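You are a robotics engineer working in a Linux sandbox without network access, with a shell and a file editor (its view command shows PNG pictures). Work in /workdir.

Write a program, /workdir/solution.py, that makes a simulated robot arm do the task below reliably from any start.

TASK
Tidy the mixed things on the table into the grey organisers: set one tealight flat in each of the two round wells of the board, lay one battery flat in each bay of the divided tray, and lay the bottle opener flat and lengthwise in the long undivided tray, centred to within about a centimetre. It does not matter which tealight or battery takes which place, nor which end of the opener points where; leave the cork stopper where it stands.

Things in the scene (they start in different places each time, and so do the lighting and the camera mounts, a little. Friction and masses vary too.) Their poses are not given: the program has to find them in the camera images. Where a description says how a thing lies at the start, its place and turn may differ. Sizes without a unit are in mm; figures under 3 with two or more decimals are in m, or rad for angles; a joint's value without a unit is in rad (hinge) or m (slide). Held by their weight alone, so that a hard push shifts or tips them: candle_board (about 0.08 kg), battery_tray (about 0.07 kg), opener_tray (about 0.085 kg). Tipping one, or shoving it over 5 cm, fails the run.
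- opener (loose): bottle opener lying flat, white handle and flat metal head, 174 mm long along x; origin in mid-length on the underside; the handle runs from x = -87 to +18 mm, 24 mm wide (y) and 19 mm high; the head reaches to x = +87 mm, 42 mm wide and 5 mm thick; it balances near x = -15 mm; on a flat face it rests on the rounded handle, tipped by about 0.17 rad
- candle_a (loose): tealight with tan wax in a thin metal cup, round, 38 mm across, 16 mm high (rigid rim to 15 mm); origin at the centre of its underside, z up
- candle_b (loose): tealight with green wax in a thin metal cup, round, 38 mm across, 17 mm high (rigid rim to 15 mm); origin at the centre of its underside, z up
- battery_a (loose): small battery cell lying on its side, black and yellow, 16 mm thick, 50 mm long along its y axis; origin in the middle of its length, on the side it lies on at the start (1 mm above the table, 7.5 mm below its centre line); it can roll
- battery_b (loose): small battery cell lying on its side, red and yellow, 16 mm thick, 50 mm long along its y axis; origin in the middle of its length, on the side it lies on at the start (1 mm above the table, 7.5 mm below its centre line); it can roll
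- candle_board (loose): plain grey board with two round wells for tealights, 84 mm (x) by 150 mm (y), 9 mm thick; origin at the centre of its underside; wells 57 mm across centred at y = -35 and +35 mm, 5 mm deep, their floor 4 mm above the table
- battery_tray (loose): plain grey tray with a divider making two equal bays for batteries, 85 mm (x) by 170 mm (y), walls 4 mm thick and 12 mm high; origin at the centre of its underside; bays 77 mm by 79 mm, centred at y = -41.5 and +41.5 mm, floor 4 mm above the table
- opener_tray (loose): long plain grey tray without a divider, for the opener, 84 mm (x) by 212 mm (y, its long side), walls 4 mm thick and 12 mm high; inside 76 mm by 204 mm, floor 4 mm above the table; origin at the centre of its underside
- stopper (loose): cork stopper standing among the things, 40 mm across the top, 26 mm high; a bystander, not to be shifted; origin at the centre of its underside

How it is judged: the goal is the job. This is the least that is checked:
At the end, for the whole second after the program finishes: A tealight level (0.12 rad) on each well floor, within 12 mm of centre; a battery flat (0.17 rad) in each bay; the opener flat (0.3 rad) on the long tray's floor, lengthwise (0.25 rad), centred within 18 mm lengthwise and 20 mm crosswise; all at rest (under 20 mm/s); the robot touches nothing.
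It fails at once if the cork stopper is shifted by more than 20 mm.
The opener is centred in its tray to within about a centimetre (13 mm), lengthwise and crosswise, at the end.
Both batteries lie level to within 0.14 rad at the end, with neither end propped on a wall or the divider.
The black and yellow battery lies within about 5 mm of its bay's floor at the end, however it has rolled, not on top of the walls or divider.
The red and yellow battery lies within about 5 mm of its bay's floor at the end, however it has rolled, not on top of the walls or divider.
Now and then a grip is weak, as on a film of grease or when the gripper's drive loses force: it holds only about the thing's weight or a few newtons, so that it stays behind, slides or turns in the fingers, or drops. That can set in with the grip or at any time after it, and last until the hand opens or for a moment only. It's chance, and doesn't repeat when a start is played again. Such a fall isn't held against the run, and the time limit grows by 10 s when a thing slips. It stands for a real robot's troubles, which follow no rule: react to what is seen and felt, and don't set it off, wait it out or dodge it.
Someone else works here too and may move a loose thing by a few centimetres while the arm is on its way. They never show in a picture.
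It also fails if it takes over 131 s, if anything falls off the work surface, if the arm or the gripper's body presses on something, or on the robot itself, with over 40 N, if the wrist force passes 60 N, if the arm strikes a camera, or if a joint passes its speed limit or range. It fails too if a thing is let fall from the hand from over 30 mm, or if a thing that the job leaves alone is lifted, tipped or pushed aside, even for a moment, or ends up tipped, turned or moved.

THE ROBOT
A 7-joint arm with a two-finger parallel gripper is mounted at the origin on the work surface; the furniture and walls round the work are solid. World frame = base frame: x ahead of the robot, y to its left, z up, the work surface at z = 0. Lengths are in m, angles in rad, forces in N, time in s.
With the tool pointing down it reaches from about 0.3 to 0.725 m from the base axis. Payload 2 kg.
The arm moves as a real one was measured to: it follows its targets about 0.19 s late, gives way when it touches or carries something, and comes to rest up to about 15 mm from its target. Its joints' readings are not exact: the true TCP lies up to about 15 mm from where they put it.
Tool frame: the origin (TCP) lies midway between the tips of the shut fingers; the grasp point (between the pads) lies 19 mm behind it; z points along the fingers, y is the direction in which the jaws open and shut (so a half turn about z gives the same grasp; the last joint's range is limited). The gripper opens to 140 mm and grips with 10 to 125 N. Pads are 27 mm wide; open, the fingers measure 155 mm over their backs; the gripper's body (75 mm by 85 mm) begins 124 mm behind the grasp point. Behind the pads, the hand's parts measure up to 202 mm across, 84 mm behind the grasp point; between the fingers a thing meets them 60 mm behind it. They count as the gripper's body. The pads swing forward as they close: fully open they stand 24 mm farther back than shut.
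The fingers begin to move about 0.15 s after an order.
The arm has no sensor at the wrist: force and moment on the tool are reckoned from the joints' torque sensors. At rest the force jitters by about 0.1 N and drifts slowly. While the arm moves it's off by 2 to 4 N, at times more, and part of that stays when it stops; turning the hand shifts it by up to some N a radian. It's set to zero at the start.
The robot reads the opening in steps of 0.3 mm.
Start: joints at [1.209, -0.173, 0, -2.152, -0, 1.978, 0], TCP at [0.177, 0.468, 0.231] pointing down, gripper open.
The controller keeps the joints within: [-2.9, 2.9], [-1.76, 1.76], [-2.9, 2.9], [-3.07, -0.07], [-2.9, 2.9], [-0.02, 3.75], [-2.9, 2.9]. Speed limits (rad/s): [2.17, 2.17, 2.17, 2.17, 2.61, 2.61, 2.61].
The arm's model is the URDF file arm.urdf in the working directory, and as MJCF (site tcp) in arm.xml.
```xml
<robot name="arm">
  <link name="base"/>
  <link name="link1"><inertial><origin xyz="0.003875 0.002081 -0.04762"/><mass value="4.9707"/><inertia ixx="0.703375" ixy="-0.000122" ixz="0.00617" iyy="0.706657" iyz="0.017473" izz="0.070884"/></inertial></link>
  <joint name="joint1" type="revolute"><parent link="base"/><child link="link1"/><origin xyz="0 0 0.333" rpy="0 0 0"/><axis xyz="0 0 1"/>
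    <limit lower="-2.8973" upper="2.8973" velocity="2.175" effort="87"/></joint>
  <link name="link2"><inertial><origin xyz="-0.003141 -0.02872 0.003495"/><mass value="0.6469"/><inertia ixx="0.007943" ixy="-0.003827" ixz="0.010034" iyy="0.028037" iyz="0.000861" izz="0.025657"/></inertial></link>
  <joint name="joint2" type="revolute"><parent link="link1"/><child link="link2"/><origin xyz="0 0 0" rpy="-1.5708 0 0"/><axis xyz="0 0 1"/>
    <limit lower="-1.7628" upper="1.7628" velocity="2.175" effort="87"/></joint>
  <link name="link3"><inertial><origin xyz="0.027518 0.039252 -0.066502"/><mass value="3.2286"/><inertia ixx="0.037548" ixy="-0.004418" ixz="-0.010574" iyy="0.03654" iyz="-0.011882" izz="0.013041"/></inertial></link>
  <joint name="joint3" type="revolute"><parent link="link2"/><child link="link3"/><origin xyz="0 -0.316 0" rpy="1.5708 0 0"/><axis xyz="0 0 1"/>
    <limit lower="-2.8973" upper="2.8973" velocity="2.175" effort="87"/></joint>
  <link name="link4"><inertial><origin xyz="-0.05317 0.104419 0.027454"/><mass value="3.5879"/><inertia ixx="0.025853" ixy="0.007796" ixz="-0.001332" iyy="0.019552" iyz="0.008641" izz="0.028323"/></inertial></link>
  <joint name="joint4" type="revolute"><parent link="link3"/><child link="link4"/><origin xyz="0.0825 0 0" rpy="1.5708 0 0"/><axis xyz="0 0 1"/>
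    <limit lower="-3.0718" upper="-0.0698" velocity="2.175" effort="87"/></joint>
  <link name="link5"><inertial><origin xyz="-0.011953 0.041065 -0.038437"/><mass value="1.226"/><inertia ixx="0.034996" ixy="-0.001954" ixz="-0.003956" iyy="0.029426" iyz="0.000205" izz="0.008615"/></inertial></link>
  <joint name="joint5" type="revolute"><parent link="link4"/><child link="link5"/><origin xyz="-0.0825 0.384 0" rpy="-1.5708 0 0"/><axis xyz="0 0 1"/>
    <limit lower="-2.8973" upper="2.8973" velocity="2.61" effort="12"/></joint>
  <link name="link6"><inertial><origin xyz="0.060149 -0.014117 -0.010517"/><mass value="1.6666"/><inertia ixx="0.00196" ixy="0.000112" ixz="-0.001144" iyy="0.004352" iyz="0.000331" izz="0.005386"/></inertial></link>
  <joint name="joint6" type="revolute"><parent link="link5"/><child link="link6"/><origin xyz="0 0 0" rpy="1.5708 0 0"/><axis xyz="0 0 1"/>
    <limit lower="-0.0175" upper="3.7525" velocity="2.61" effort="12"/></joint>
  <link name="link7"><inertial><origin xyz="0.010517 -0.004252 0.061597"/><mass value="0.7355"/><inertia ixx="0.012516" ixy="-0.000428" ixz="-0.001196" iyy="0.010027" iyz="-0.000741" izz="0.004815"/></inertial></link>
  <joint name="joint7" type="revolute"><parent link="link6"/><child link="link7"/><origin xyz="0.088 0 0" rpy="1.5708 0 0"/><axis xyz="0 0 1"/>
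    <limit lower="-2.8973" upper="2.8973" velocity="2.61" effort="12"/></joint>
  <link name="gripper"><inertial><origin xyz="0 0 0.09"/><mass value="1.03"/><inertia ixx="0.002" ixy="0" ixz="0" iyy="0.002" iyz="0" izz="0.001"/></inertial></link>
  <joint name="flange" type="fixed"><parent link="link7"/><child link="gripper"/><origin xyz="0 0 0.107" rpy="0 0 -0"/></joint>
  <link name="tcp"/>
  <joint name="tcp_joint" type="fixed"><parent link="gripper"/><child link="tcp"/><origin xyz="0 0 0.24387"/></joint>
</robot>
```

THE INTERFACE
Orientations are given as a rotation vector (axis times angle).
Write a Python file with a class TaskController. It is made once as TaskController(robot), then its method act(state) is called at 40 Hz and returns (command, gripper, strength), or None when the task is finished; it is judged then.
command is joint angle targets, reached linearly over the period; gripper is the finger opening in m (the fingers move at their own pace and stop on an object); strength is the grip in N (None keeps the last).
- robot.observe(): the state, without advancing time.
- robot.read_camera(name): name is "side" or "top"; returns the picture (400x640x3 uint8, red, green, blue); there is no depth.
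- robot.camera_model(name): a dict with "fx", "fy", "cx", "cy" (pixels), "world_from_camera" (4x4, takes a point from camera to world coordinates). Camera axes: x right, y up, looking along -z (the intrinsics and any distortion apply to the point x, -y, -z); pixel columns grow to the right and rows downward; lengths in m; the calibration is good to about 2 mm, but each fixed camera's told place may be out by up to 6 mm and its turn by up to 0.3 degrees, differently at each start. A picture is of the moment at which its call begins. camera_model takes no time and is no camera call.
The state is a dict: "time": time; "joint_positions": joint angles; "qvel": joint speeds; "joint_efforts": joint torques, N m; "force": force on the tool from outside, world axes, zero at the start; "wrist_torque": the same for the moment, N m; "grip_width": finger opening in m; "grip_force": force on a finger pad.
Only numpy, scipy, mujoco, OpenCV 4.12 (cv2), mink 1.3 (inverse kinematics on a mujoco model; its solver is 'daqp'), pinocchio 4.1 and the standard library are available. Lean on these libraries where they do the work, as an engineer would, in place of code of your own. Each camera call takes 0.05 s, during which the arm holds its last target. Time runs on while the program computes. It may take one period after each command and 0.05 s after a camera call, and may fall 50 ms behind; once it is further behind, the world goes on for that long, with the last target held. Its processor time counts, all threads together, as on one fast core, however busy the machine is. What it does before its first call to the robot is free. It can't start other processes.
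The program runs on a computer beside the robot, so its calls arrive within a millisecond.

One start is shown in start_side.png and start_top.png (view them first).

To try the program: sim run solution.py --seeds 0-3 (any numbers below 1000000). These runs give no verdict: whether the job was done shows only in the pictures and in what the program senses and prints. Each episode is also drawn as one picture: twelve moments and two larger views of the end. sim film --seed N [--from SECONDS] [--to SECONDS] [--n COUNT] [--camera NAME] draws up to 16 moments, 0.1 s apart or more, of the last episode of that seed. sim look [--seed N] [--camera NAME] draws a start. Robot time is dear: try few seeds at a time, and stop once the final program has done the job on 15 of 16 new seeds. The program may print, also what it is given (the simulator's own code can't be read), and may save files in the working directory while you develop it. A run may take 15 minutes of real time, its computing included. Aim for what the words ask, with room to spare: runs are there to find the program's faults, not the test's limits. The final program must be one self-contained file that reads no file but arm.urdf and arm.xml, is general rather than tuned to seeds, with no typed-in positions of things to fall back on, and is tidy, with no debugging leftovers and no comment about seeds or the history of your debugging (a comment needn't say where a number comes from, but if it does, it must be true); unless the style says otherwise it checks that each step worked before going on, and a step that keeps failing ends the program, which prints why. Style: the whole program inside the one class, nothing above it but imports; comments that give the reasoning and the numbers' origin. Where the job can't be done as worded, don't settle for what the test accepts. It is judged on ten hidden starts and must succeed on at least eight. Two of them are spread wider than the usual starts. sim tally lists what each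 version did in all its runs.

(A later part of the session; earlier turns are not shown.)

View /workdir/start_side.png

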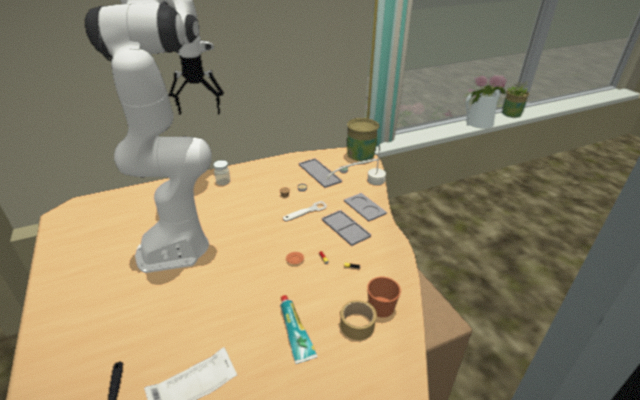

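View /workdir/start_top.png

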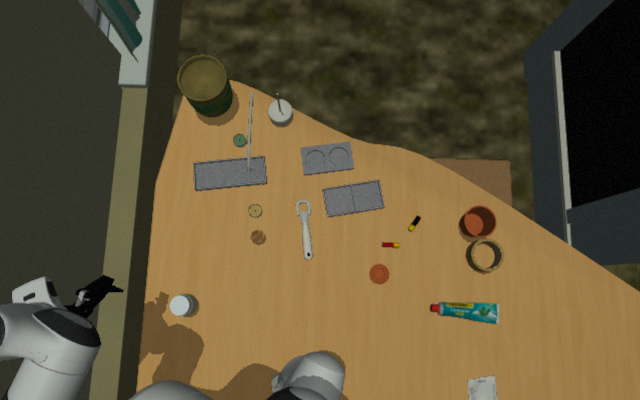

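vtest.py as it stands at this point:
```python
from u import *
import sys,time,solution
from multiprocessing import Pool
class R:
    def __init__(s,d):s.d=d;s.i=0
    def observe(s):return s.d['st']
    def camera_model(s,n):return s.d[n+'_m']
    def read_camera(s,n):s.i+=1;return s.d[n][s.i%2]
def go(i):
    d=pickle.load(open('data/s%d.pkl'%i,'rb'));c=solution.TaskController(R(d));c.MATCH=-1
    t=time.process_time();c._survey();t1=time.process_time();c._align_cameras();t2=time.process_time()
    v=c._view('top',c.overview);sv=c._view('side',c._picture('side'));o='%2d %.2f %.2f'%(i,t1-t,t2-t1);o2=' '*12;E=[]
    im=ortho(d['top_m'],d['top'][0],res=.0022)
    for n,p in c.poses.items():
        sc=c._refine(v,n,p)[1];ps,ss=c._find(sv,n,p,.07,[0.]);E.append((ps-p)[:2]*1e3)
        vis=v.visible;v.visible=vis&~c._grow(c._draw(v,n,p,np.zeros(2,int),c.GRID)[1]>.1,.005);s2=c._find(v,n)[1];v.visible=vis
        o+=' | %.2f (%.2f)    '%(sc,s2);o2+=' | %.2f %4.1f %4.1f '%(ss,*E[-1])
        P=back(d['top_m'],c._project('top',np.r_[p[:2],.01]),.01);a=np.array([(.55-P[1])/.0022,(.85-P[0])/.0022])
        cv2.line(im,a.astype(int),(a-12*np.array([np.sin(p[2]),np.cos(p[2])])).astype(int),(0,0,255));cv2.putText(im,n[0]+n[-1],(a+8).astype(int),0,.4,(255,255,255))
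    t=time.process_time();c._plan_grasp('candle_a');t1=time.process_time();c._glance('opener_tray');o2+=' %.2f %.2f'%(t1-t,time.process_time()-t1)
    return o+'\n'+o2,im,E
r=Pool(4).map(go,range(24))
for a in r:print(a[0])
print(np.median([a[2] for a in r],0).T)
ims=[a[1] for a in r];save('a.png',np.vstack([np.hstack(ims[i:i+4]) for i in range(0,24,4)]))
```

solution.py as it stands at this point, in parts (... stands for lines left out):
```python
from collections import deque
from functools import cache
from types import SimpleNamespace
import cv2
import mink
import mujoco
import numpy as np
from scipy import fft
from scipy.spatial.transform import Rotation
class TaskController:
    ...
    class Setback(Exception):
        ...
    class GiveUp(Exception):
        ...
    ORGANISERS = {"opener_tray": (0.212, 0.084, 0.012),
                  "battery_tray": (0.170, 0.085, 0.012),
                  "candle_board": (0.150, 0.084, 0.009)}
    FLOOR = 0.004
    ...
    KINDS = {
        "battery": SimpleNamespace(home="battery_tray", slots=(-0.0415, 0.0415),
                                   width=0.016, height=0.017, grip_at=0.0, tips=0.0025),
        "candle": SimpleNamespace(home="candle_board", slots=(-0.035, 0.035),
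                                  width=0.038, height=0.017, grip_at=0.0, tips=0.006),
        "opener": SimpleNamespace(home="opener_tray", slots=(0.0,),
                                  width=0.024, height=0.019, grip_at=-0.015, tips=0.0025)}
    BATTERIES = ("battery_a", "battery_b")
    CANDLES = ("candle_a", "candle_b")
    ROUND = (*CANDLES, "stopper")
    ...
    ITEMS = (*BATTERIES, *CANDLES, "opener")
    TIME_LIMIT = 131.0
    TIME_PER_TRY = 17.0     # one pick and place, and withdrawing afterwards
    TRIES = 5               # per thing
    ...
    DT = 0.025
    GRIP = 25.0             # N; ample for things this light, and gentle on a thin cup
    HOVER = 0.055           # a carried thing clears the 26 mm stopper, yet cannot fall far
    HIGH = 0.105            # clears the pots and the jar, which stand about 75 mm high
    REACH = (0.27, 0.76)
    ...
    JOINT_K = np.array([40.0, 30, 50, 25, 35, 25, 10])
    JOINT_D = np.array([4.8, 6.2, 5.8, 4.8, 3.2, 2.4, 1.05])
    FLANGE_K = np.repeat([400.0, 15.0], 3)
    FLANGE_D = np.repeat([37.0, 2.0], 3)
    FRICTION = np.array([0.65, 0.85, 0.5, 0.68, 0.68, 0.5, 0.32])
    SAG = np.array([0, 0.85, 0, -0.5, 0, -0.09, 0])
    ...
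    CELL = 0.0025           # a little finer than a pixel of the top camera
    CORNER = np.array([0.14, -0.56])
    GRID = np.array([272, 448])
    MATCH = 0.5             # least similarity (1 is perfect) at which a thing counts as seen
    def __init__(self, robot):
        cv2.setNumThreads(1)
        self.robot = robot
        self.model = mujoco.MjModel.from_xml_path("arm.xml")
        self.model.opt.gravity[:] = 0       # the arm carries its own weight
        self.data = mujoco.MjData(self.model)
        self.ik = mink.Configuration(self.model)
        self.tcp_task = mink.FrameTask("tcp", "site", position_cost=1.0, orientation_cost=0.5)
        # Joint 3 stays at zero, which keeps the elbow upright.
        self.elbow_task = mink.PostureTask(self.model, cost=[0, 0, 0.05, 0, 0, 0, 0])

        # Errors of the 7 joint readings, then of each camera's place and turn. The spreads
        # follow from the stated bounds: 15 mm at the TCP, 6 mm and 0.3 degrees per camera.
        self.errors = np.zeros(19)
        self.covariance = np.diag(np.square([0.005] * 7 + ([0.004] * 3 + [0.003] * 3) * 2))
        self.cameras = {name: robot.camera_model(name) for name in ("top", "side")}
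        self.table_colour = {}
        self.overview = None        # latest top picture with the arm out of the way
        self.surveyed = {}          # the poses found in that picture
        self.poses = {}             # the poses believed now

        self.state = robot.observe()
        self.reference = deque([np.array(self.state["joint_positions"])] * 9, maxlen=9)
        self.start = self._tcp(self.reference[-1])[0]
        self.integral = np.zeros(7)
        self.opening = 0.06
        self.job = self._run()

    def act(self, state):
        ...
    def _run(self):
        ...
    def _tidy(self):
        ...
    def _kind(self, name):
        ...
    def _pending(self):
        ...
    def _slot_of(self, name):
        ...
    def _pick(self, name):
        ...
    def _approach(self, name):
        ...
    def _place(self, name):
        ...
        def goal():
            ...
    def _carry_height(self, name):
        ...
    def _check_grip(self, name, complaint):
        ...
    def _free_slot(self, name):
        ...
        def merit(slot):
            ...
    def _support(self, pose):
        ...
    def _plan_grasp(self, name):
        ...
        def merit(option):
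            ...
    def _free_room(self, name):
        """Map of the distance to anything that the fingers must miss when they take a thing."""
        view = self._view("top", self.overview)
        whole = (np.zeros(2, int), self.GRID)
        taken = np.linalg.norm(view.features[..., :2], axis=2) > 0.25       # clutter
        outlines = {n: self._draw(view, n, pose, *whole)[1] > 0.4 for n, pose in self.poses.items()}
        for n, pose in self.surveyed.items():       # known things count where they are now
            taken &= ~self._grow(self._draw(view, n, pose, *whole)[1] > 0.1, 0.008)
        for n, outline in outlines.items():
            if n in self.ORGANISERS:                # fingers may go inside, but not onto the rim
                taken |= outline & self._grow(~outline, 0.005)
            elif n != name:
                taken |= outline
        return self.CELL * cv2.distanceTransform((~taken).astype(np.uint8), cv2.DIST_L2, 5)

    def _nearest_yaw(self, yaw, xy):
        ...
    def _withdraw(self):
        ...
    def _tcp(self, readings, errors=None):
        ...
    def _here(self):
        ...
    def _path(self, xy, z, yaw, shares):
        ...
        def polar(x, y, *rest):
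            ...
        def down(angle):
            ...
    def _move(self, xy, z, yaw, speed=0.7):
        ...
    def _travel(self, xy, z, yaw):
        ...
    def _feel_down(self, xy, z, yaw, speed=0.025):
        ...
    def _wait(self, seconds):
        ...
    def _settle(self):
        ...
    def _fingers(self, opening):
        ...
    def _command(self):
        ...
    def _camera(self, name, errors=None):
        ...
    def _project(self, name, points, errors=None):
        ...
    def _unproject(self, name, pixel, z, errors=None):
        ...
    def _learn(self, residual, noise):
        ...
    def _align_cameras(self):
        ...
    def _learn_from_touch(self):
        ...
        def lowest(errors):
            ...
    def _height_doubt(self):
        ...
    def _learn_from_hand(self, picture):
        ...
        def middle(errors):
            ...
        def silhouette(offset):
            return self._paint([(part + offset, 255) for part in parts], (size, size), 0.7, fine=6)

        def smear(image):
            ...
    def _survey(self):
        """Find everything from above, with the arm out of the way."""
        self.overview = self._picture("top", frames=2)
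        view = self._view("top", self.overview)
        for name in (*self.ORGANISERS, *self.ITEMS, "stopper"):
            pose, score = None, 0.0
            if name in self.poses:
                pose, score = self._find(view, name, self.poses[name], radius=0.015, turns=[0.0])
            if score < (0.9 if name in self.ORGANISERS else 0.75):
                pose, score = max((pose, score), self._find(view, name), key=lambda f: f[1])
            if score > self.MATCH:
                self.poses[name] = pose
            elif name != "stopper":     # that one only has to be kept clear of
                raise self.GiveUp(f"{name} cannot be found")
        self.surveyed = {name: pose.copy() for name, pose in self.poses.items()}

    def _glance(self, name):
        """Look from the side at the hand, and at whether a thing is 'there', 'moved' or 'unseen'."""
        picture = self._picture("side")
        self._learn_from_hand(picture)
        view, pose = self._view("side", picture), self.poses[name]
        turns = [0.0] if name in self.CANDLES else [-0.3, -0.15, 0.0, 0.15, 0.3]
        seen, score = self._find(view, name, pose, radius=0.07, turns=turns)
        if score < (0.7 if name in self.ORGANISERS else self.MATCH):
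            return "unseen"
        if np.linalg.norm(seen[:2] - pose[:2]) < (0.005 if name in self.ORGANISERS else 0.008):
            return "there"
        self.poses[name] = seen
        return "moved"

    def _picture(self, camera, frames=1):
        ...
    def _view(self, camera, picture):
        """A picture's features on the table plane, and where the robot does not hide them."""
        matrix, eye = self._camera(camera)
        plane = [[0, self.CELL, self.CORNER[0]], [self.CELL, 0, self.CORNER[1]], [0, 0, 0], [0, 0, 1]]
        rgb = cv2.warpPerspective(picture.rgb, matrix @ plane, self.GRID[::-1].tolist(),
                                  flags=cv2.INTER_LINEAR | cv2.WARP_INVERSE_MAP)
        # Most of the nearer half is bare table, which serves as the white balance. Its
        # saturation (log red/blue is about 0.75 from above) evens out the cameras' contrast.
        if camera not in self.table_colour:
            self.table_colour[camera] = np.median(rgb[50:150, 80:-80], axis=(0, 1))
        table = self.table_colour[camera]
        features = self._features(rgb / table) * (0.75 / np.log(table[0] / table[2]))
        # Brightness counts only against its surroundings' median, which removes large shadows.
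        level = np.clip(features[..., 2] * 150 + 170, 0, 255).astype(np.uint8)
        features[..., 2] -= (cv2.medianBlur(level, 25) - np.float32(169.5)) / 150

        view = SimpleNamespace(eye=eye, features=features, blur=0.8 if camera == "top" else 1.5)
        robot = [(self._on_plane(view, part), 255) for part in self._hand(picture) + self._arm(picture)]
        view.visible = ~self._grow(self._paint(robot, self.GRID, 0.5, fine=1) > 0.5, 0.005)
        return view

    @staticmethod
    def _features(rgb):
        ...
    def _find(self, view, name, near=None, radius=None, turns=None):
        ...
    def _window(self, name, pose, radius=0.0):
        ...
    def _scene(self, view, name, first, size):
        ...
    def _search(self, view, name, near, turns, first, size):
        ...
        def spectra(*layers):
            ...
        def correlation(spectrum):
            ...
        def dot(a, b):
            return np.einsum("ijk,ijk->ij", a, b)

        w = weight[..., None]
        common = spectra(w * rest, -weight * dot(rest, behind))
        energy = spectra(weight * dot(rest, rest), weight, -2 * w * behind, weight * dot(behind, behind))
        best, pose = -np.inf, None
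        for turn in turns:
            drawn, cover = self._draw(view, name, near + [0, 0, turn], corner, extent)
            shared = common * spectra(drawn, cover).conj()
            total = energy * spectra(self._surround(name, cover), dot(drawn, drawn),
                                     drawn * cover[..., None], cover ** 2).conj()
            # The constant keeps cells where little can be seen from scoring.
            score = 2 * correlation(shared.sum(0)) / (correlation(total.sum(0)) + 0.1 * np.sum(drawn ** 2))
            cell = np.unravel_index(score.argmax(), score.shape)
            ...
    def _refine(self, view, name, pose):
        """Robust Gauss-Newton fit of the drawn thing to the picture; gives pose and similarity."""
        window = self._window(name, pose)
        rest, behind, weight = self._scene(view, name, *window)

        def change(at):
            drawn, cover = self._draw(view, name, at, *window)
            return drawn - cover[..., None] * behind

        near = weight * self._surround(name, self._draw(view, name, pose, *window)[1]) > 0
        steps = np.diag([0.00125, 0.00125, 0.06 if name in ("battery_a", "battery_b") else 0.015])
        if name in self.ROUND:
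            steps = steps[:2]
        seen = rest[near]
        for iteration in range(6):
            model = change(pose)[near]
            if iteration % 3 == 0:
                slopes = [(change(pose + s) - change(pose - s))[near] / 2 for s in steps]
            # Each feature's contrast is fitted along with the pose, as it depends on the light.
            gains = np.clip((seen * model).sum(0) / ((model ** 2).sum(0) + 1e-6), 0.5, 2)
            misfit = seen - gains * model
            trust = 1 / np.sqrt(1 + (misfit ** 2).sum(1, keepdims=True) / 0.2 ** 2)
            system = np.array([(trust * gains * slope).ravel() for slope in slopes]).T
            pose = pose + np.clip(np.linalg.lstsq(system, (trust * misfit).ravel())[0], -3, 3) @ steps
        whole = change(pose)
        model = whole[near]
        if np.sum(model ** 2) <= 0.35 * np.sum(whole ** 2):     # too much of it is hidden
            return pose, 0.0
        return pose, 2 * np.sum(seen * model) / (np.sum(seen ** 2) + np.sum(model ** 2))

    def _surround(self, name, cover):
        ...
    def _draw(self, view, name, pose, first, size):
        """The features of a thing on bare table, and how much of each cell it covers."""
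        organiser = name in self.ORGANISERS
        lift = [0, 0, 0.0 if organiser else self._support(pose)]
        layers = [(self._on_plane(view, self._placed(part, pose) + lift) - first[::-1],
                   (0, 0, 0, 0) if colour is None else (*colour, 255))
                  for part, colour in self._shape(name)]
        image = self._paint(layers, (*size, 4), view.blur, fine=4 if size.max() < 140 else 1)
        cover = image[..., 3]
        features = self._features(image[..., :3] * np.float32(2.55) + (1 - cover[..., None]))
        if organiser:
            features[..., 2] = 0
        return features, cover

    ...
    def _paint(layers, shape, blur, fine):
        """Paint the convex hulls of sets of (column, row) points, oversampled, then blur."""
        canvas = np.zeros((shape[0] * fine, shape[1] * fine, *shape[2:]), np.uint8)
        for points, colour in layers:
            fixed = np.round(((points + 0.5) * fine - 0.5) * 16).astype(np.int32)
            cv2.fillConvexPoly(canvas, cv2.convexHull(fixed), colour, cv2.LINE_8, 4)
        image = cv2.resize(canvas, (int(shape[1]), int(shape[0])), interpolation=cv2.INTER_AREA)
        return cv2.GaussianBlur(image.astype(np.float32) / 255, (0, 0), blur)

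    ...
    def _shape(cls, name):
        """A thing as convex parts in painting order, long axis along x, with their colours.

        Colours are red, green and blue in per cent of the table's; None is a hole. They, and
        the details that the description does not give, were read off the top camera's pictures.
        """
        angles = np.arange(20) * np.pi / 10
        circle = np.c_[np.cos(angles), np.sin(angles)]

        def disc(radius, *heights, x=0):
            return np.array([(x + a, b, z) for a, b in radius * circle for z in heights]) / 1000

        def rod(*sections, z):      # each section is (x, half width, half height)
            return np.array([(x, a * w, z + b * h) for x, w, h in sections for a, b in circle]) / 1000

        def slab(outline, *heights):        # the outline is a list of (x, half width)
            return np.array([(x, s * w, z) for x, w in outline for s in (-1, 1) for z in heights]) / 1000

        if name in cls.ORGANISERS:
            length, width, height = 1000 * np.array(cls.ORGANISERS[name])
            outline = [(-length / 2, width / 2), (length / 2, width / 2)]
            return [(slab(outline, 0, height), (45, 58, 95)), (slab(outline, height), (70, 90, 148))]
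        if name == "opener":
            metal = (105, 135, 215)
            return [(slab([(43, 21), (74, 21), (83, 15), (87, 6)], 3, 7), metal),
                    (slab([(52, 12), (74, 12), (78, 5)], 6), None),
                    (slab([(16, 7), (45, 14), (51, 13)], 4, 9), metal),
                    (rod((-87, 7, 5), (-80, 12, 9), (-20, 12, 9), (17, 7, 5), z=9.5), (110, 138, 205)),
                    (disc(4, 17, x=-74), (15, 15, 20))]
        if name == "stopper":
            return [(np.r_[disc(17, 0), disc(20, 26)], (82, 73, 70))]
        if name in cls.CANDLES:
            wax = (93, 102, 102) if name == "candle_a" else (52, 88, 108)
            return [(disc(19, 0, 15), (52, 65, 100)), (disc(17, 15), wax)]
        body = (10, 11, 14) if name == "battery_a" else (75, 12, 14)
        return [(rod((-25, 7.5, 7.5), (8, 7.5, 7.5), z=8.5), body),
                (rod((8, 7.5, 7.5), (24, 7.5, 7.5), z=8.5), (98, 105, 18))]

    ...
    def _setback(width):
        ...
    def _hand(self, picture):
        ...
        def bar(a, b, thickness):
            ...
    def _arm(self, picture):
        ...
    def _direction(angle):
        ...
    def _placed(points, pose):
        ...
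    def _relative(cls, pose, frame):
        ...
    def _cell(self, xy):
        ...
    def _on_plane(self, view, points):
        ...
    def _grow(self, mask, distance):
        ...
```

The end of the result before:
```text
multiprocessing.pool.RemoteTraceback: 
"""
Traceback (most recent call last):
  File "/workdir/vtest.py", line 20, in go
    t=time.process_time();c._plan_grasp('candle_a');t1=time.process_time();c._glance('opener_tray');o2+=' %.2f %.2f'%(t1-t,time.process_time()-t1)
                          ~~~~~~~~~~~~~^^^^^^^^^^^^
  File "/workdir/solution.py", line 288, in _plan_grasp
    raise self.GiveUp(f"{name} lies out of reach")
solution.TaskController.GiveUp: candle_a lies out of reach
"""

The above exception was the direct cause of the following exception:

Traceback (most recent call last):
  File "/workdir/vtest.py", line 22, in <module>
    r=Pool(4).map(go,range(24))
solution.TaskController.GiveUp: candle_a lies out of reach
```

```bash
cd /workdir; sed -i "s/c.MATCH=-1/c.MATCH=-1;c.REACH=(0,2)/" vtest.py; OMP_NUM_THREADS=1 python3 vtest.py
```

View /workdir/a.png

```text
 0 2.46 0.25 | 0.99 (0.81)     | 0.98 (0.85)     | 0.99 (0.87)     | 0.94 (0.61)     | 0.95 (0.61)     | 0.86 (0.62)     | 0.99 (0.73)     | 0.98 (0.81)     | 0.83 (0.28)    
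             | 0.97 -0.6 -0.6  | 0.96 -1.9  0.7  | 0.98 -0.7 -1.4  | 0.75  2.4  2.0  | 0.71  7.0  5.0  | 0.94 -0.0  0.7  | 0.45 -107.5 -59.1  | 0.94  2.3  1.4  | 0.68 -0.9 -4.0  0.08 0.12
 1 3.97 0.38 | 0.99 (0.78)     | 0.99 (0.82)     | 0.98 (0.85)     | 0.94 (0.63)     | 0.94 (0.52)     | 0.80 (0.62)     | 0.99 (0.79)     | 0.97 (0.80)     | 0.94 (0.55)    
             | 0.98 -0.0 -0.4  | 0.98 -0.4 -0.6  | 0.98  0.1  0.9  | 0.57 -0.5  0.1  | 0.79  0.2  0.0  | 0.94  0.9  0.6  | 0.99 -0.2 -0.3  | 0.91  0.5  0.1  | 0.79 -0.8 -2.7  0.07 0.09
 2 2.02 0.21 | 1.00 (0.78)     | 1.00 (0.83)     | 1.00 (0.88)     | 0.94 (0.63)     | 0.95 (0.57)     | 0.68 (0.64)     | 0.97 (0.69)     | 0.97 (0.82)     | 0.79 (0.51)    
             | 0.99 -0.8 -0.4  | 0.98 -0.5  0.0  | 0.99  0.1  0.4  | 0.86  1.5 -0.8  | 0.87  2.0  1.3  | 0.00 67.6 -33.1  | 0.96 -0.2 -2.8  | 0.94  1.5  5.0  | 0.75 -3.3 -16.2  0.08 0.11
 3 3.52 0.38 | 0.99 (0.81)     | 0.99 (0.85)     | 0.99 (0.88)     | 0.93 (0.63)     | 0.96 (0.53)     | 0.84 (0.66)     | 0.99 (0.72)     | 0.98 (0.79)     | 0.90 (0.30)    
             | 0.98 -0.0 -2.0  | 0.99 -0.4  0.1  | 0.99  0.3  0.4  | 0.72  4.0 11.2  | 0.80 -1.2 -2.3  | 0.91  0.3  0.7  | 0.97 -0.2  0.5  | 0.94  1.6  3.0  | 0.68 -0.6 -5.1  0.08 0.10
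 4 2.06 0.20 | 0.98 (0.75)     | 0.99 (0.81)     | 0.99 (0.82)     | 0.89 (0.00)     | 0.93 (0.57)     | 0.70 (0.66)     | 0.98 (0.61)     | 0.95 (0.73)     | 0.81 (0.65)    
             | 0.98 -0.3 -0.6  | 0.98 -0.3 -0.0  | 0.99  0.2  0.9  | 0.56  2.6 10.1  | 0.86  2.1  0.2  | 0.00 -39.9 86.1  | 0.96 -0.7 -0.0  | 0.92  0.3  1.9  | 0.70 -2.4 -6.3  0.07 0.09
 5 2.37 0.28 | 0.98 (0.80)     | 0.98 (0.81)     | 0.98 (0.84)     | 0.92 (0.62)     | 0.94 (0.61)     | 0.64 (0.69)     | 0.98 (0.70)     | 0.96 (0.79)     | 0.87 (0.73)    
             | 0.96 -0.5 -0.5  | 0.96  0.3  3.3  | 0.98  0.2  0.4  | 0.81  0.4 -2.1  | 0.88  0.2  0.4  | 0.70 -77.6 -4.1  | 0.90 -0.7 -3.2  | 0.95  0.5  1.6  | 0.70 -1.5 -6.5  0.09 0.11
 6 2.62 0.27 | 0.99 (0.75)     | 1.00 (0.81)     | 0.99 (0.86)     | 0.96 (0.55)     | 0.95 (0.59)     | 0.69 (0.68)     | 0.98 (0.71)     | 0.97 (0.75)     | 0.92 (0.61)    
             | 0.98 -0.2 -0.5  | 0.97 -0.2  0.8  | 0.93 -0.1  0.4  | 0.85  0.5 -3.2  | 0.61 -0.4  0.6  | 0.69 -17.1 -35.1  | 0.98 -0.8 -1.4  | 0.95  1.9  1.5  | 0.60 -1.9 -9.2  0.08 0.10
 7 3.93 0.39 | 0.99 (0.81)     | 1.00 (0.84)     | 1.00 (0.87)     | 0.94 (0.54)     | 0.95 (0.61)     | 0.82 (0.64)     | 0.99 (0.75)     | 0.98 (0.80)     | 0.88 (0.28)    
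             | 0.96  0.2  0.3  | 0.95 -0.2 -0.1  | 0.98 -0.0  0.9  | 0.85  0.2 -1.8  | 0.90 -1.2  7.9  | 0.73 55.5 111.7  | 0.88 -0.7 -2.2  | 0.84  0.3  1.0  | 0.66 -1.0 -5.2  0.08 0.11
 8 3.00 0.30 | 0.99 (0.85)     | 0.99 (0.85)     | 0.99 (0.85)     | 0.92 (0.60)     | 0.95 (0.62)     | 0.68 (0.64)     | 0.97 (0.71)     | 0.96 (0.85)     | 0.88 (0.78)    
             | 0.97 -0.3 -0.3  | 0.97  0.1 -0.0  | 0.98 -0.2 -0.5  | 0.40  0.5 -0.5  | 0.70 -1.2 -3.3  | 0.65 -3.1 112.9  | 0.93  0.1 -0.4  | 0.90  0.9  2.5  | 0.78 -1.4 -8.5  0.07 0.08
 9 2.59 0.25 | 1.00 (0.78)     | 0.99 (0.82)     | 1.00 (0.87)     | 0.94 (0.62)     | 0.95 (0.61)     | 0.80 (0.61)     | 0.99 (0.75)     | 0.97 (0.77)     | 0.86 (0.50)    
             | 0.95  0.1  0.5  | 0.93 -0.5 -0.7  | 0.96  0.3  0.1  | 0.71 -0.4 -1.0  | 0.81 -0.3  1.6  | 0.58 -0.3 -1.0  | 0.90 -0.2 -2.1  | 0.93  1.1  2.4  | 0.78  0.9 -3.7  0.06 0.07
10 3.69 0.38 | 1.00 (0.80)     | 0.99 (0.83)     | 1.00 (0.86)     | 0.96 (0.59)     | 0.89 (0.52)     | 0.88 (0.71)     | 0.99 (0.70)     | 0.99 (0.80)     | 0.75 (0.42)    
             | 0.97 -0.2  0.2  | 0.97 -0.3 -0.5  | 0.99  0.1 -0.2  | 0.60  1.1 -0.2  | 0.47  7.1 14.3  | 0.94  0.4  0.9  | 0.96  0.2 -0.3  | 0.95  0.6  2.1  | 0.57 -0.7 -2.5  0.10 0.13
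11 3.93 0.37 | 0.99 (0.80)     | 0.99 (0.84)     | 0.99 (0.86)     | 0.94 (0.80)     | 0.95 (0.59)     | 0.59 (0.67)     | 0.98 (0.78)     | 0.96 (0.79)     | 0.83 (0.70)    
             | 0.97 -0.1  0.5  | 0.98  0.0 -0.3  | 0.98 -0.2  0.2  | 0.71 -0.4 -0.4  | 0.60 -2.1  2.2  | 0.66 -3.6 92.2  | 0.96  0.1 -0.5  | 0.94  2.2  1.6  | 0.62 -2.8 -10.1  0.07 0.08
12 2.74 0.29 | 0.98 (0.80)     | 0.98 (0.85)     | 0.98 (0.86)     | 0.93 (0.62)     | 0.95 (0.57)     | 0.83 (0.67)     | 0.99 (0.75)     | 0.98 (0.78)     | 0.95 (0.30)    
             | 0.97 -0.2 -0.2  | 0.97  0.1  1.7  | 0.98  0.2 -0.3  | 0.74  1.1 -1.2  | 0.90 -1.6  0.9  | 0.79  0.5 -0.5  | 0.93 -0.5 -2.3  | 0.95  0.2  1.4  | 0.70 -0.9 -5.0  0.08 0.10
13 2.41 0.38 | 0.99 (0.80)     | 0.99 (0.85)     | 0.99 (0.88)     | 0.93 (0.65)     | 0.93 (0.52)     | 0.89 (0.71)     | 0.99 (0.77)     | 0.99 (0.81)     | 0.89 (0.63)    
             | 0.98 -0.2  0.1  | 0.98 -0.4 -0.1  | 0.99  0.2 -0.1  | 0.40  4.9  8.9  | 0.89 -0.6  0.5  | 0.92  0.3  2.3  | 0.98  0.1 -1.3  | 0.96  0.9  1.9  | 0.77 -0.5 -4.3  0.09 0.11
14 2.44 0.25 | 0.99 (0.80)     | 1.00 (0.84)     | 1.00 (0.86)     | 0.93 (0.70)     | 0.96 (0.52)     | 0.84 (0.71)     | 0.99 (0.72)     | 0.98 (0.81)     | 0.92 (0.49)    
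             | 0.98 -0.1 -0.3  | 0.87 -0.1 -0.3  | 0.99  0.1  0.2  | 0.64  1.4 -0.3  | 0.72 -0.5 -0.4  | 0.94  0.1 -0.5  | 0.98 -0.2 -0.8  | 0.95  1.3  3.3  | 0.75 -1.1 -4.5  0.10 0.13
15 3.78 0.37 | 0.99 (0.75)     | 0.99 (0.81)     | 0.99 (0.84)     | 0.96 (0.58)     | 0.96 (0.63)     | 0.67 (0.66)     | 0.96 (0.61)     | 0.96 (0.78)     | 0.85 (0.76)    
             | 0.97 -0.3 -0.4  | 0.98 -0.2 -0.2  | 0.98  0.3  0.6  | 0.75 -1.0  0.2  | 0.73  0.7 -0.8  | 0.00 -36.1 88.9  | 0.98 -0.0 -0.3  | 0.95  0.4  2.1  | 0.71 -0.2 -3.7  0.08 0.11
16 2.57 0.31 | 0.99 (0.78)     | 0.99 (0.82)     | 0.99 (0.85)     | 0.90 (0.66)     | 0.95 (0.58)     | 0.72 (0.65)     | 0.99 (0.72)     | 0.97 (0.76)     | 0.90 (0.73)    
             | 0.96 -0.2 -0.5  | 0.96  0.2 -0.1  | 0.97  0.4 -0.3  | 0.39  0.5  0.8  | 0.86 -2.5  3.8  | 0.00 -39.7 82.7  | 0.96 -0.1 -1.0  | 0.94  0.4  1.6  | 0.66 -2.3 -6.1  0.08 0.10
17 2.50 0.24 | 0.99 (0.76)     | 0.98 (0.80)     | 0.99 (0.82)     | 0.93 (0.59)     | 0.84 (0.48)     | 0.77 (0.69)     | 0.95 (0.78)     | 0.97 (0.79)     | 0.86 (0.67)    
             | 0.98  0.2 -0.1  | 0.98  0.2 -0.0  | 0.98 -0.3 -0.3  | 0.89 -0.5  0.5  | 0.87 -0.0 -0.2  | 0.93 -0.5 -0.3  | 0.00 118.4 -116.8  | 0.93  0.9  2.1  | 0.74 -0.7 -6.5  0.09 0.11
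18 2.64 0.27 | 0.99 (0.80)     | 0.99 (0.84)     | 0.99 (0.87)     | 0.94 (0.58)     | 0.95 (0.57)     | 0.85 (0.70)     | 0.99 (0.72)     | 0.99 (0.79)     | 0.92 (0.31)    
             | 0.97 -0.0  0.0  | 0.98 -0.2 -0.7  | 0.98  0.3  0.4  | 0.82 -0.4 -0.7  | 0.78 -2.0  7.5  | 0.92  0.3  0.7  | 0.94  0.3 -0.8  | 0.91  1.0  1.2  | 0.72 -0.4 -3.8  0.06 0.08
19 2.60 0.23 | 0.99 (0.80)     | 0.99 (0.84)     | 0.99 (0.87)     | 0.96 (0.59)     | 0.88 (0.52)     | 0.77 (0.70)     | 0.99 (0.75)     | 0.97 (0.80)     | 0.82 (0.28)    
             | 0.98 -0.2  0.0  | 0.98 -0.2 -0.6  | 0.98  0.1  0.6  | 0.71  2.4  8.7  | 0.83  0.1 -0.2  | 0.93  0.0  0.6  | 0.98 -0.1 -0.7  | 0.94  2.1  2.1  | 0.62 -1.0 -5.1  0.06 0.08
20 2.48 0.24 | 1.00 (0.82)     | 0.98 (0.85)     | 1.00 (0.87)     | 0.92 (0.62)     | 0.95 (0.47)     | 0.67 (0.68)     | 0.98 (0.71)     | 0.97 (0.80)     | 0.80 (0.70)    
             | 1.00  0.8 -1.3  | 0.90 -0.1  0.5  | 1.00 -0.0 -1.5  | 0.82 -1.7  1.5  | 0.95 -0.5  1.1  | 0.59 -126.1 98.0  | 0.96 -1.1 -1.8  | 0.97  0.2  3.2  | 0.89  0.1 -4.4  0.07 0.08
21 2.35 0.26 | 1.00 (0.80)     | 1.00 (0.84)     | 1.00 (0.88)     | 0.94 (0.59)     | 0.88 (0.53)     | 0.79 (0.70)     | 0.98 (0.76)     | 0.98 (0.78)     | 0.91 (0.30)    
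             | 0.98 -0.9 -1.7  | 0.97  0.1  1.9  | 0.99  0.2  0.4  | 0.92  0.9 -0.9  | 0.75  2.4 10.9  | 0.00 52.8 122.6  | 0.95 -1.3 -5.6  | 0.91 -0.2 -0.4  | 0.72 -0.3 -6.9  0.06 0.07
22 3.03 0.33 | 0.99 (0.77)     | 0.99 (0.80)     | 0.99 (0.84)     | 0.92 (0.63)     | 0.95 (0.61)     | 0.69 (0.63)     | 0.98 (0.75)     | 0.97 (0.78)     | 0.86 (0.80)    
             | 0.98 -0.1 -0.9  | 0.96 -0.3  0.3  | 0.92  0.4  0.6  | 0.68 -1.4 -1.7  | 0.68  3.2  1.1  | 0.69 -31.9 105.0  | 0.96 -0.2 -0.9  | 0.95 -0.2  1.5  | 0.68 -0.5 -6.6  0.06 0.07
23 2.28 0.22 | 0.99 (0.78)     | 0.99 (0.82)     | 0.99 (0.85)     | 0.95 (0.60)     | 0.94 (0.56)     | 0.81 (0.64)     | 0.97 (0.71)     | 0.96 (0.80)     | 0.68 (0.63)    
             | 0.98 -0.5 -0.8  | 0.98 -0.7 -0.4  | 0.98  0.1  0.7  | 0.76  4.1  0.7  | 0.66 -1.3 -1.3  | 0.87 -0.1  0.0  | 0.95 -0.8 -1.0  | 0.94 -0.2  3.8  | 0.63 -1.1 -3.2  0.06 0.07
[[-0.1598 -0.213   0.1251  0.5239 -0.3119 -0.0382 -0.1925  0.7273 -0.9087]
 [-0.3941 -0.0537  0.361  -0.2602  0.758   0.7082 -1.0076  1.9215 -5.1   ]]
```

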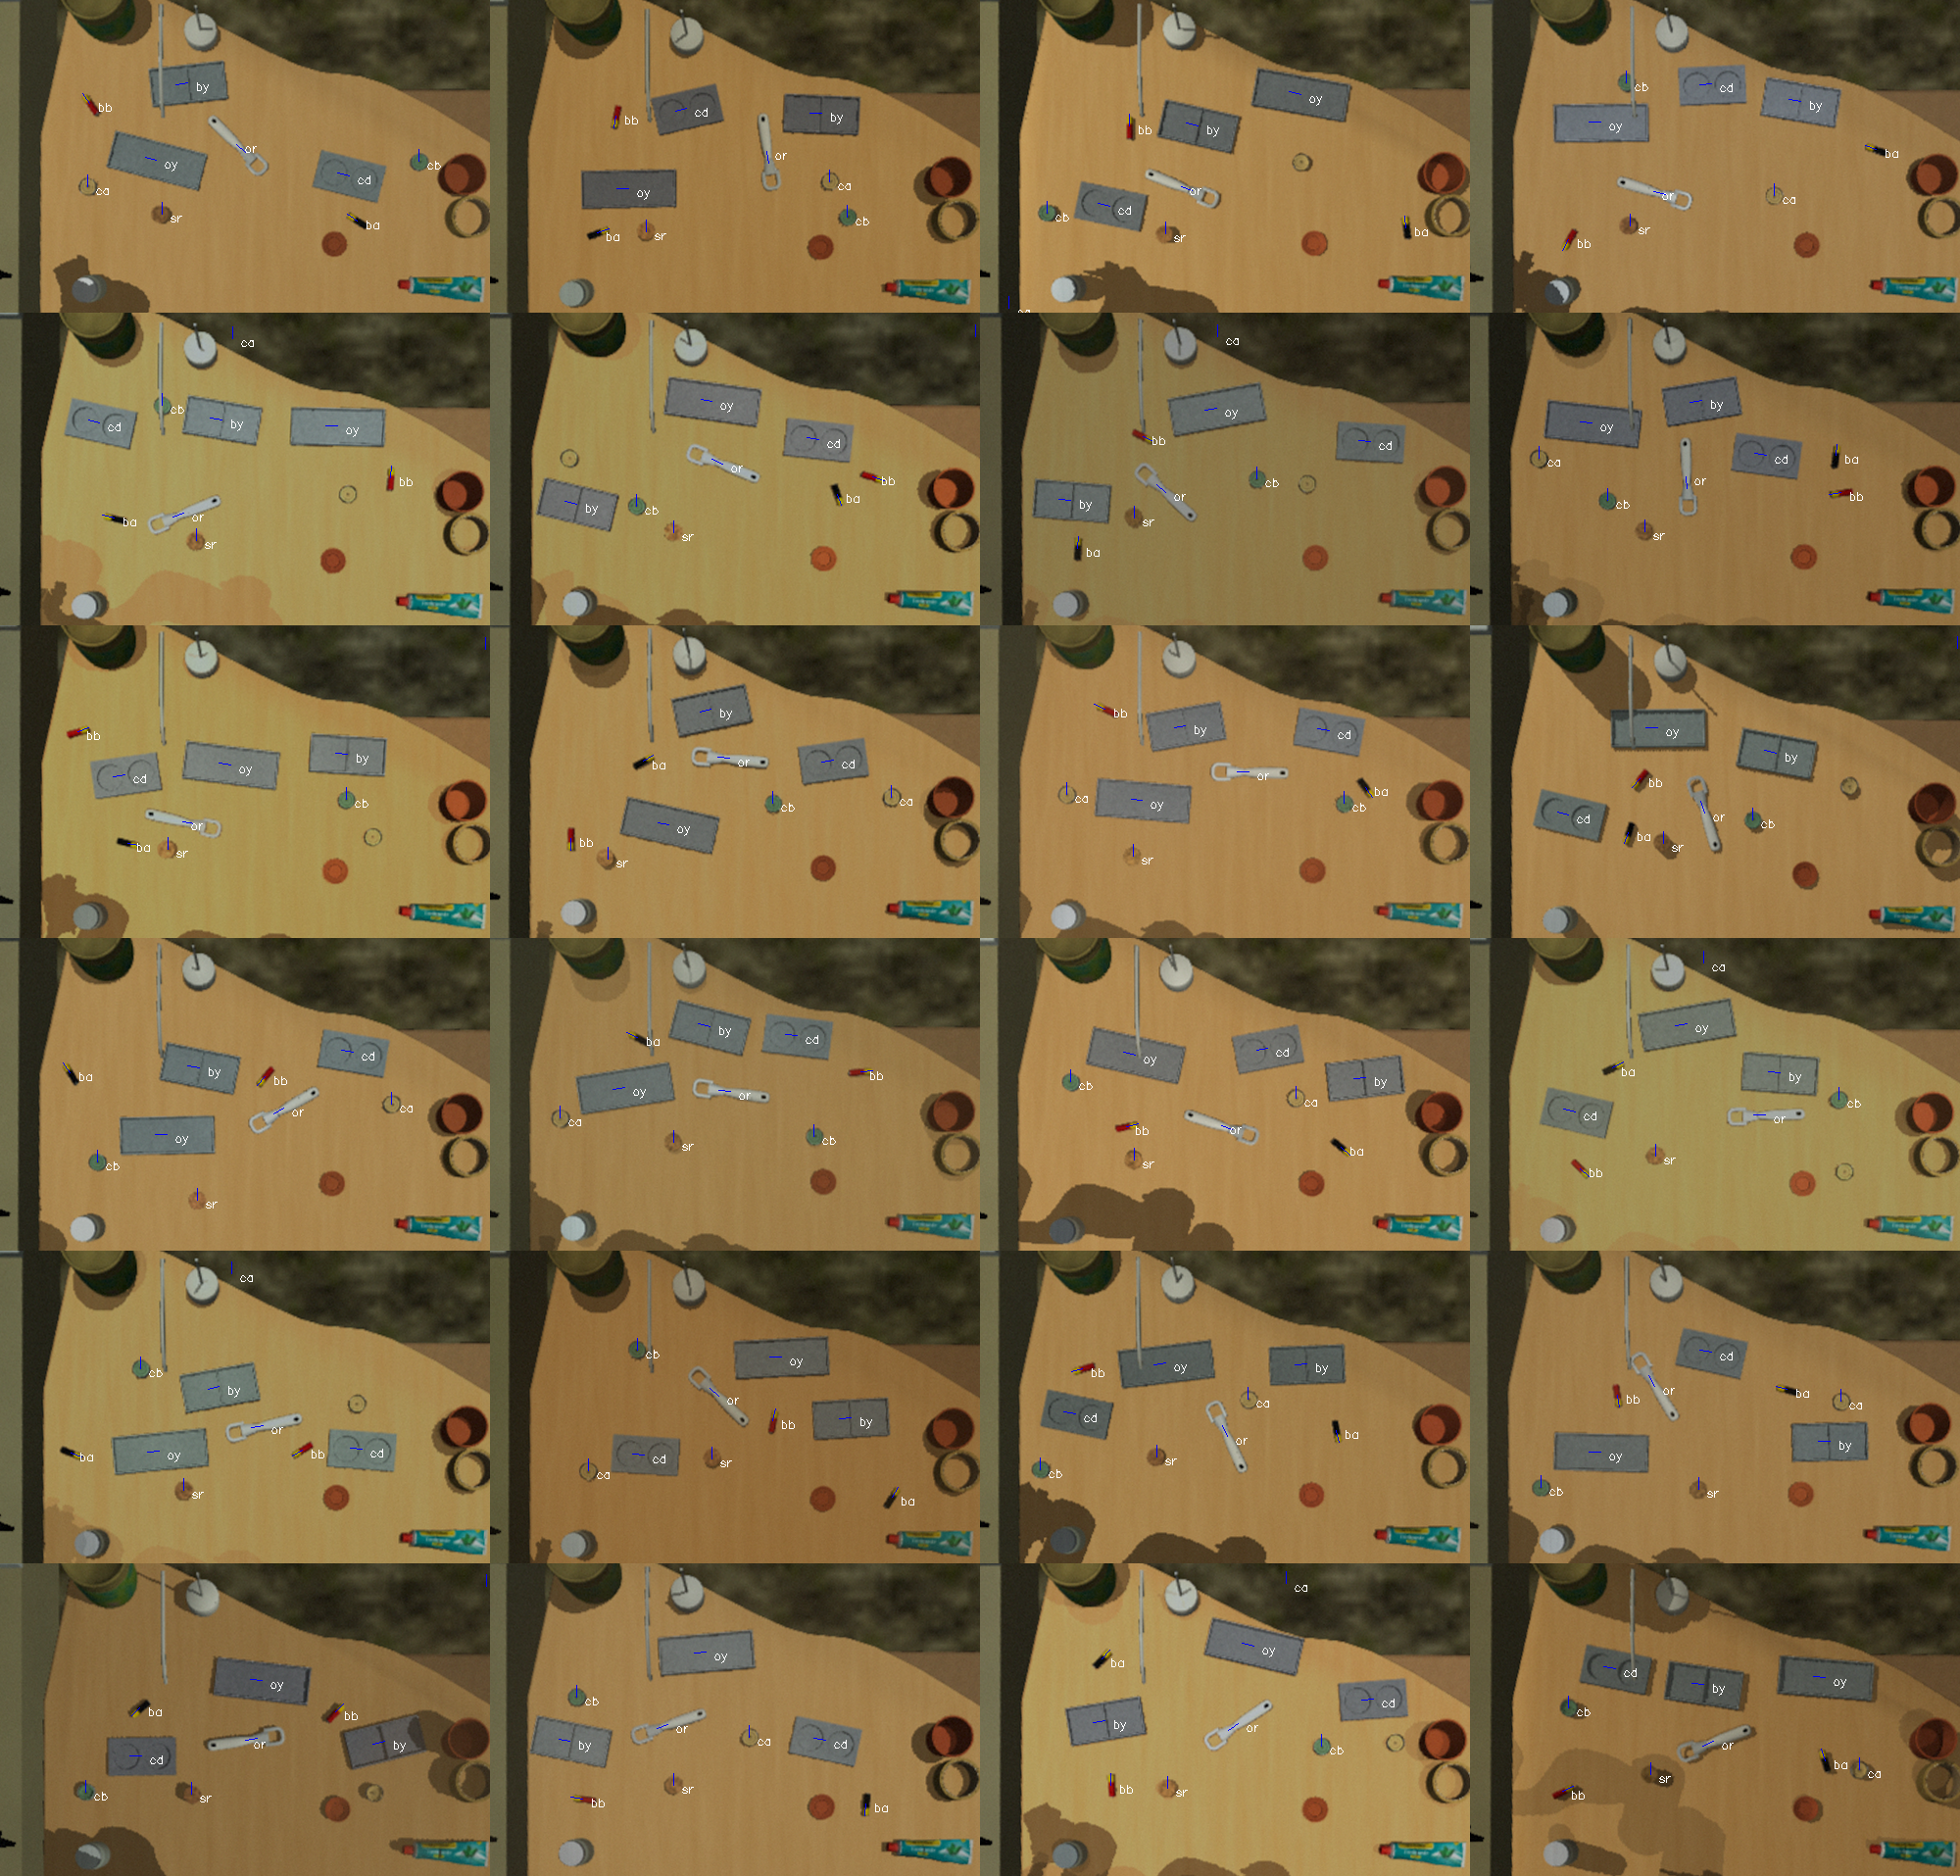

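```bash
cd /workdir; cat > ed.py <<'E'
def edit(*pairs,f='/workdir/solution.py'):
    s=open(f).read()
    for a,b in pairs:
        assert s.count(a)==1,(s.count(a),a)
        s=s.replace(a,b)
    open(f,'w').write(s)
E
python3 - <<'E'
from ed import edit
edit(('''        view = self._view("top", self.overview)
        for name in (*self.ORGANISERS, *self.ITEMS, "stopper"):''','''        view = self._view("top", self.overview)
        if self.table is None:
            self.table = self._find_table(view)
        for name in (*self.ORGANISERS, *self.ITEMS, "stopper"):'''),
('''    def _glance(self''','''    def _find_table(self, view):
        """The hull of the largest table-coloured patch; the carpet beyond it can mimic things."""
        tint = np.linalg.norm(cv2.blur(view.features, (3, 3))[..., :2], axis=2)
        bare = cv2.morphologyEx((tint < 0.15).astype(np.uint8), cv2.MORPH_OPEN, np.ones((7, 7)))
        patch = max(cv2.findContours(bare, cv2.RETR_EXTERNAL, cv2.CHAIN_APPROX_SIMPLE)[0],
                    key=cv2.contourArea)
        hull = cv2.fillConvexPoly(np.zeros_like(bare), cv2.convexHull(patch), 1)
        return ~self._grow(hull == 0, 0.005)

    def _glance(self'''),
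("        self.table_colour = {}\n","        self.table_colour = {}\n        self.table = None           # the cells of the grid that lie on the table\n"),
("            cell = np.unravel_index(score.argmax()","            score *= self.table[first[0]:, first[1]:][:size[0], :size[1]]\n            cell = np.unravel_index(score.argmax()"),
('''        view = SimpleNamespace(eye=eye, features=features, blur=0.8 if camera == "top" else 1.5)''','''        # Blur in cells along y and x: the side camera's pixels are drawn out along its line of sight.
        view = SimpleNamespace(eye=eye, features=features,
                               blur=(0.7, 0.7) if camera == "top" else (2.0, 1.3))'''),
("self.GRID, 0.5, fine=1)","self.GRID, (0.5, 0.5), fine=1)"),("(size, size), 0.7, fine=6","(size, size), (0.7, 0.7), fine=6"),("(0, 0), blur)","(0, 0), blur[0], sigmaY=blur[1])"),
('''        layers = [(self._on_plane(view, self._placed(part, pose) + lift) - first[::-1],
                   (0, 0, 0, 0) if colour is None else (*colour, 255))
                  for part, colour in self._shape(name)]
''','''        parts = [(self._placed(part, pose) + lift, colour) for part, colour in self._shape(name)]
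        if name in self.BATTERIES and (view.eye[:2] - pose[:2]) @ self._direction(pose[2]) < 0:
            parts.reverse()     # the nearer end is painted last
        layers = [(self._on_plane(view, part) - first[::-1],
                   (0, 0, 0, 0) if colour is None else (*colour, 255)) for part, colour in parts]
'''),
('''        return [(rod((-25, 7.5, 7.5), (8, 7.5, 7.5), z=8.5), body),
                (rod((8, 7.5, 7.5), (24, 7.5, 7.5), z=8.5), (98, 105, 18))]''','''        cap = (42, 52, 80)
        return [(rod((-24.5, 6.5, 6.5), z=8.5), cap),
                (rod((-24.5, 7.5, 7.5), (8, 7.5, 7.5), z=8.5), body),
                (rod((8, 7.5, 7.5), (24, 7.5, 7.5), z=8.5), (98, 105, 18)),
                (rod((24, 6.5, 6.5), z=8.5), cap)]'''),
('name in ("battery_a", "battery_b") else','name in self.BATTERIES else'))
edit(("        vis=v.visible;","""        if n in('battery_a','battery_b','candle_a'):
            for vv in (v,sv):
                f=c._cell(p[:2])-16;X=np.vstack([c._scene(vv,n,f,np.array([32,32]))[0],c._draw(vv,n,p,f,np.array([32,32]))[0]])
                cr.append(cv2.resize(128+250*X[...,[1,2,0]],None,fx=4,fy=4,interpolation=0))
        vis=v.visible;"""),(";E=[]",";E=[];cr=[]"),("o2,im,E","o2,im,E,np.hstack(cr),c.table"),
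("ims=[a[1]","save('b.png',np.vstack([np.hstack([r[i][3],r[j][3]]) for i,j in [(0,3),(4,5),(8,10),(11,13),(16,20),(21,22)]]));print([int(a[4].sum()) for a in r]);ims=[a[1]"),f='vtest.py')
E
OMP_NUM_THREADS=1 python3 vtest.py | cut -c1-13,66-170
```

View /workdir/b.png

```text
multiprocessing.pool.RemoteTraceback: 
"""
Traceback (most recent call last):
  File "/workdir/vtest.py", line 18, in go
    f=c._cell(p[:2])-16;X=np.vstack([c._scene(vv,n,f,np.array([32,32]))[0],c._draw(vv,n,p,f,np.array([32,32]))[0]])
                                     ~~~~~~~~^^^^^^^^^^^^^^^^^^^^^^^^^^
  File "/workdir/solution.py", line 682, in _scene
    inside = (cover > 0.9) & weight & (features[..., 0] > 0.3)
             ~~~~~~~~~~~~~~^~~~~~~~
ValueError: operands could not be broadcast together with shapes (32,32) (26,32) 
"""

The above exception was the direct cause of the following exception:

Traceback (most recent call last):
  File "/workdir/vtest.py", line 26, in <module>
    r=Pool(4).map(go,range(24))
ValueError: operands could not be broadcast together with shapes (32,32) (26,32)
```

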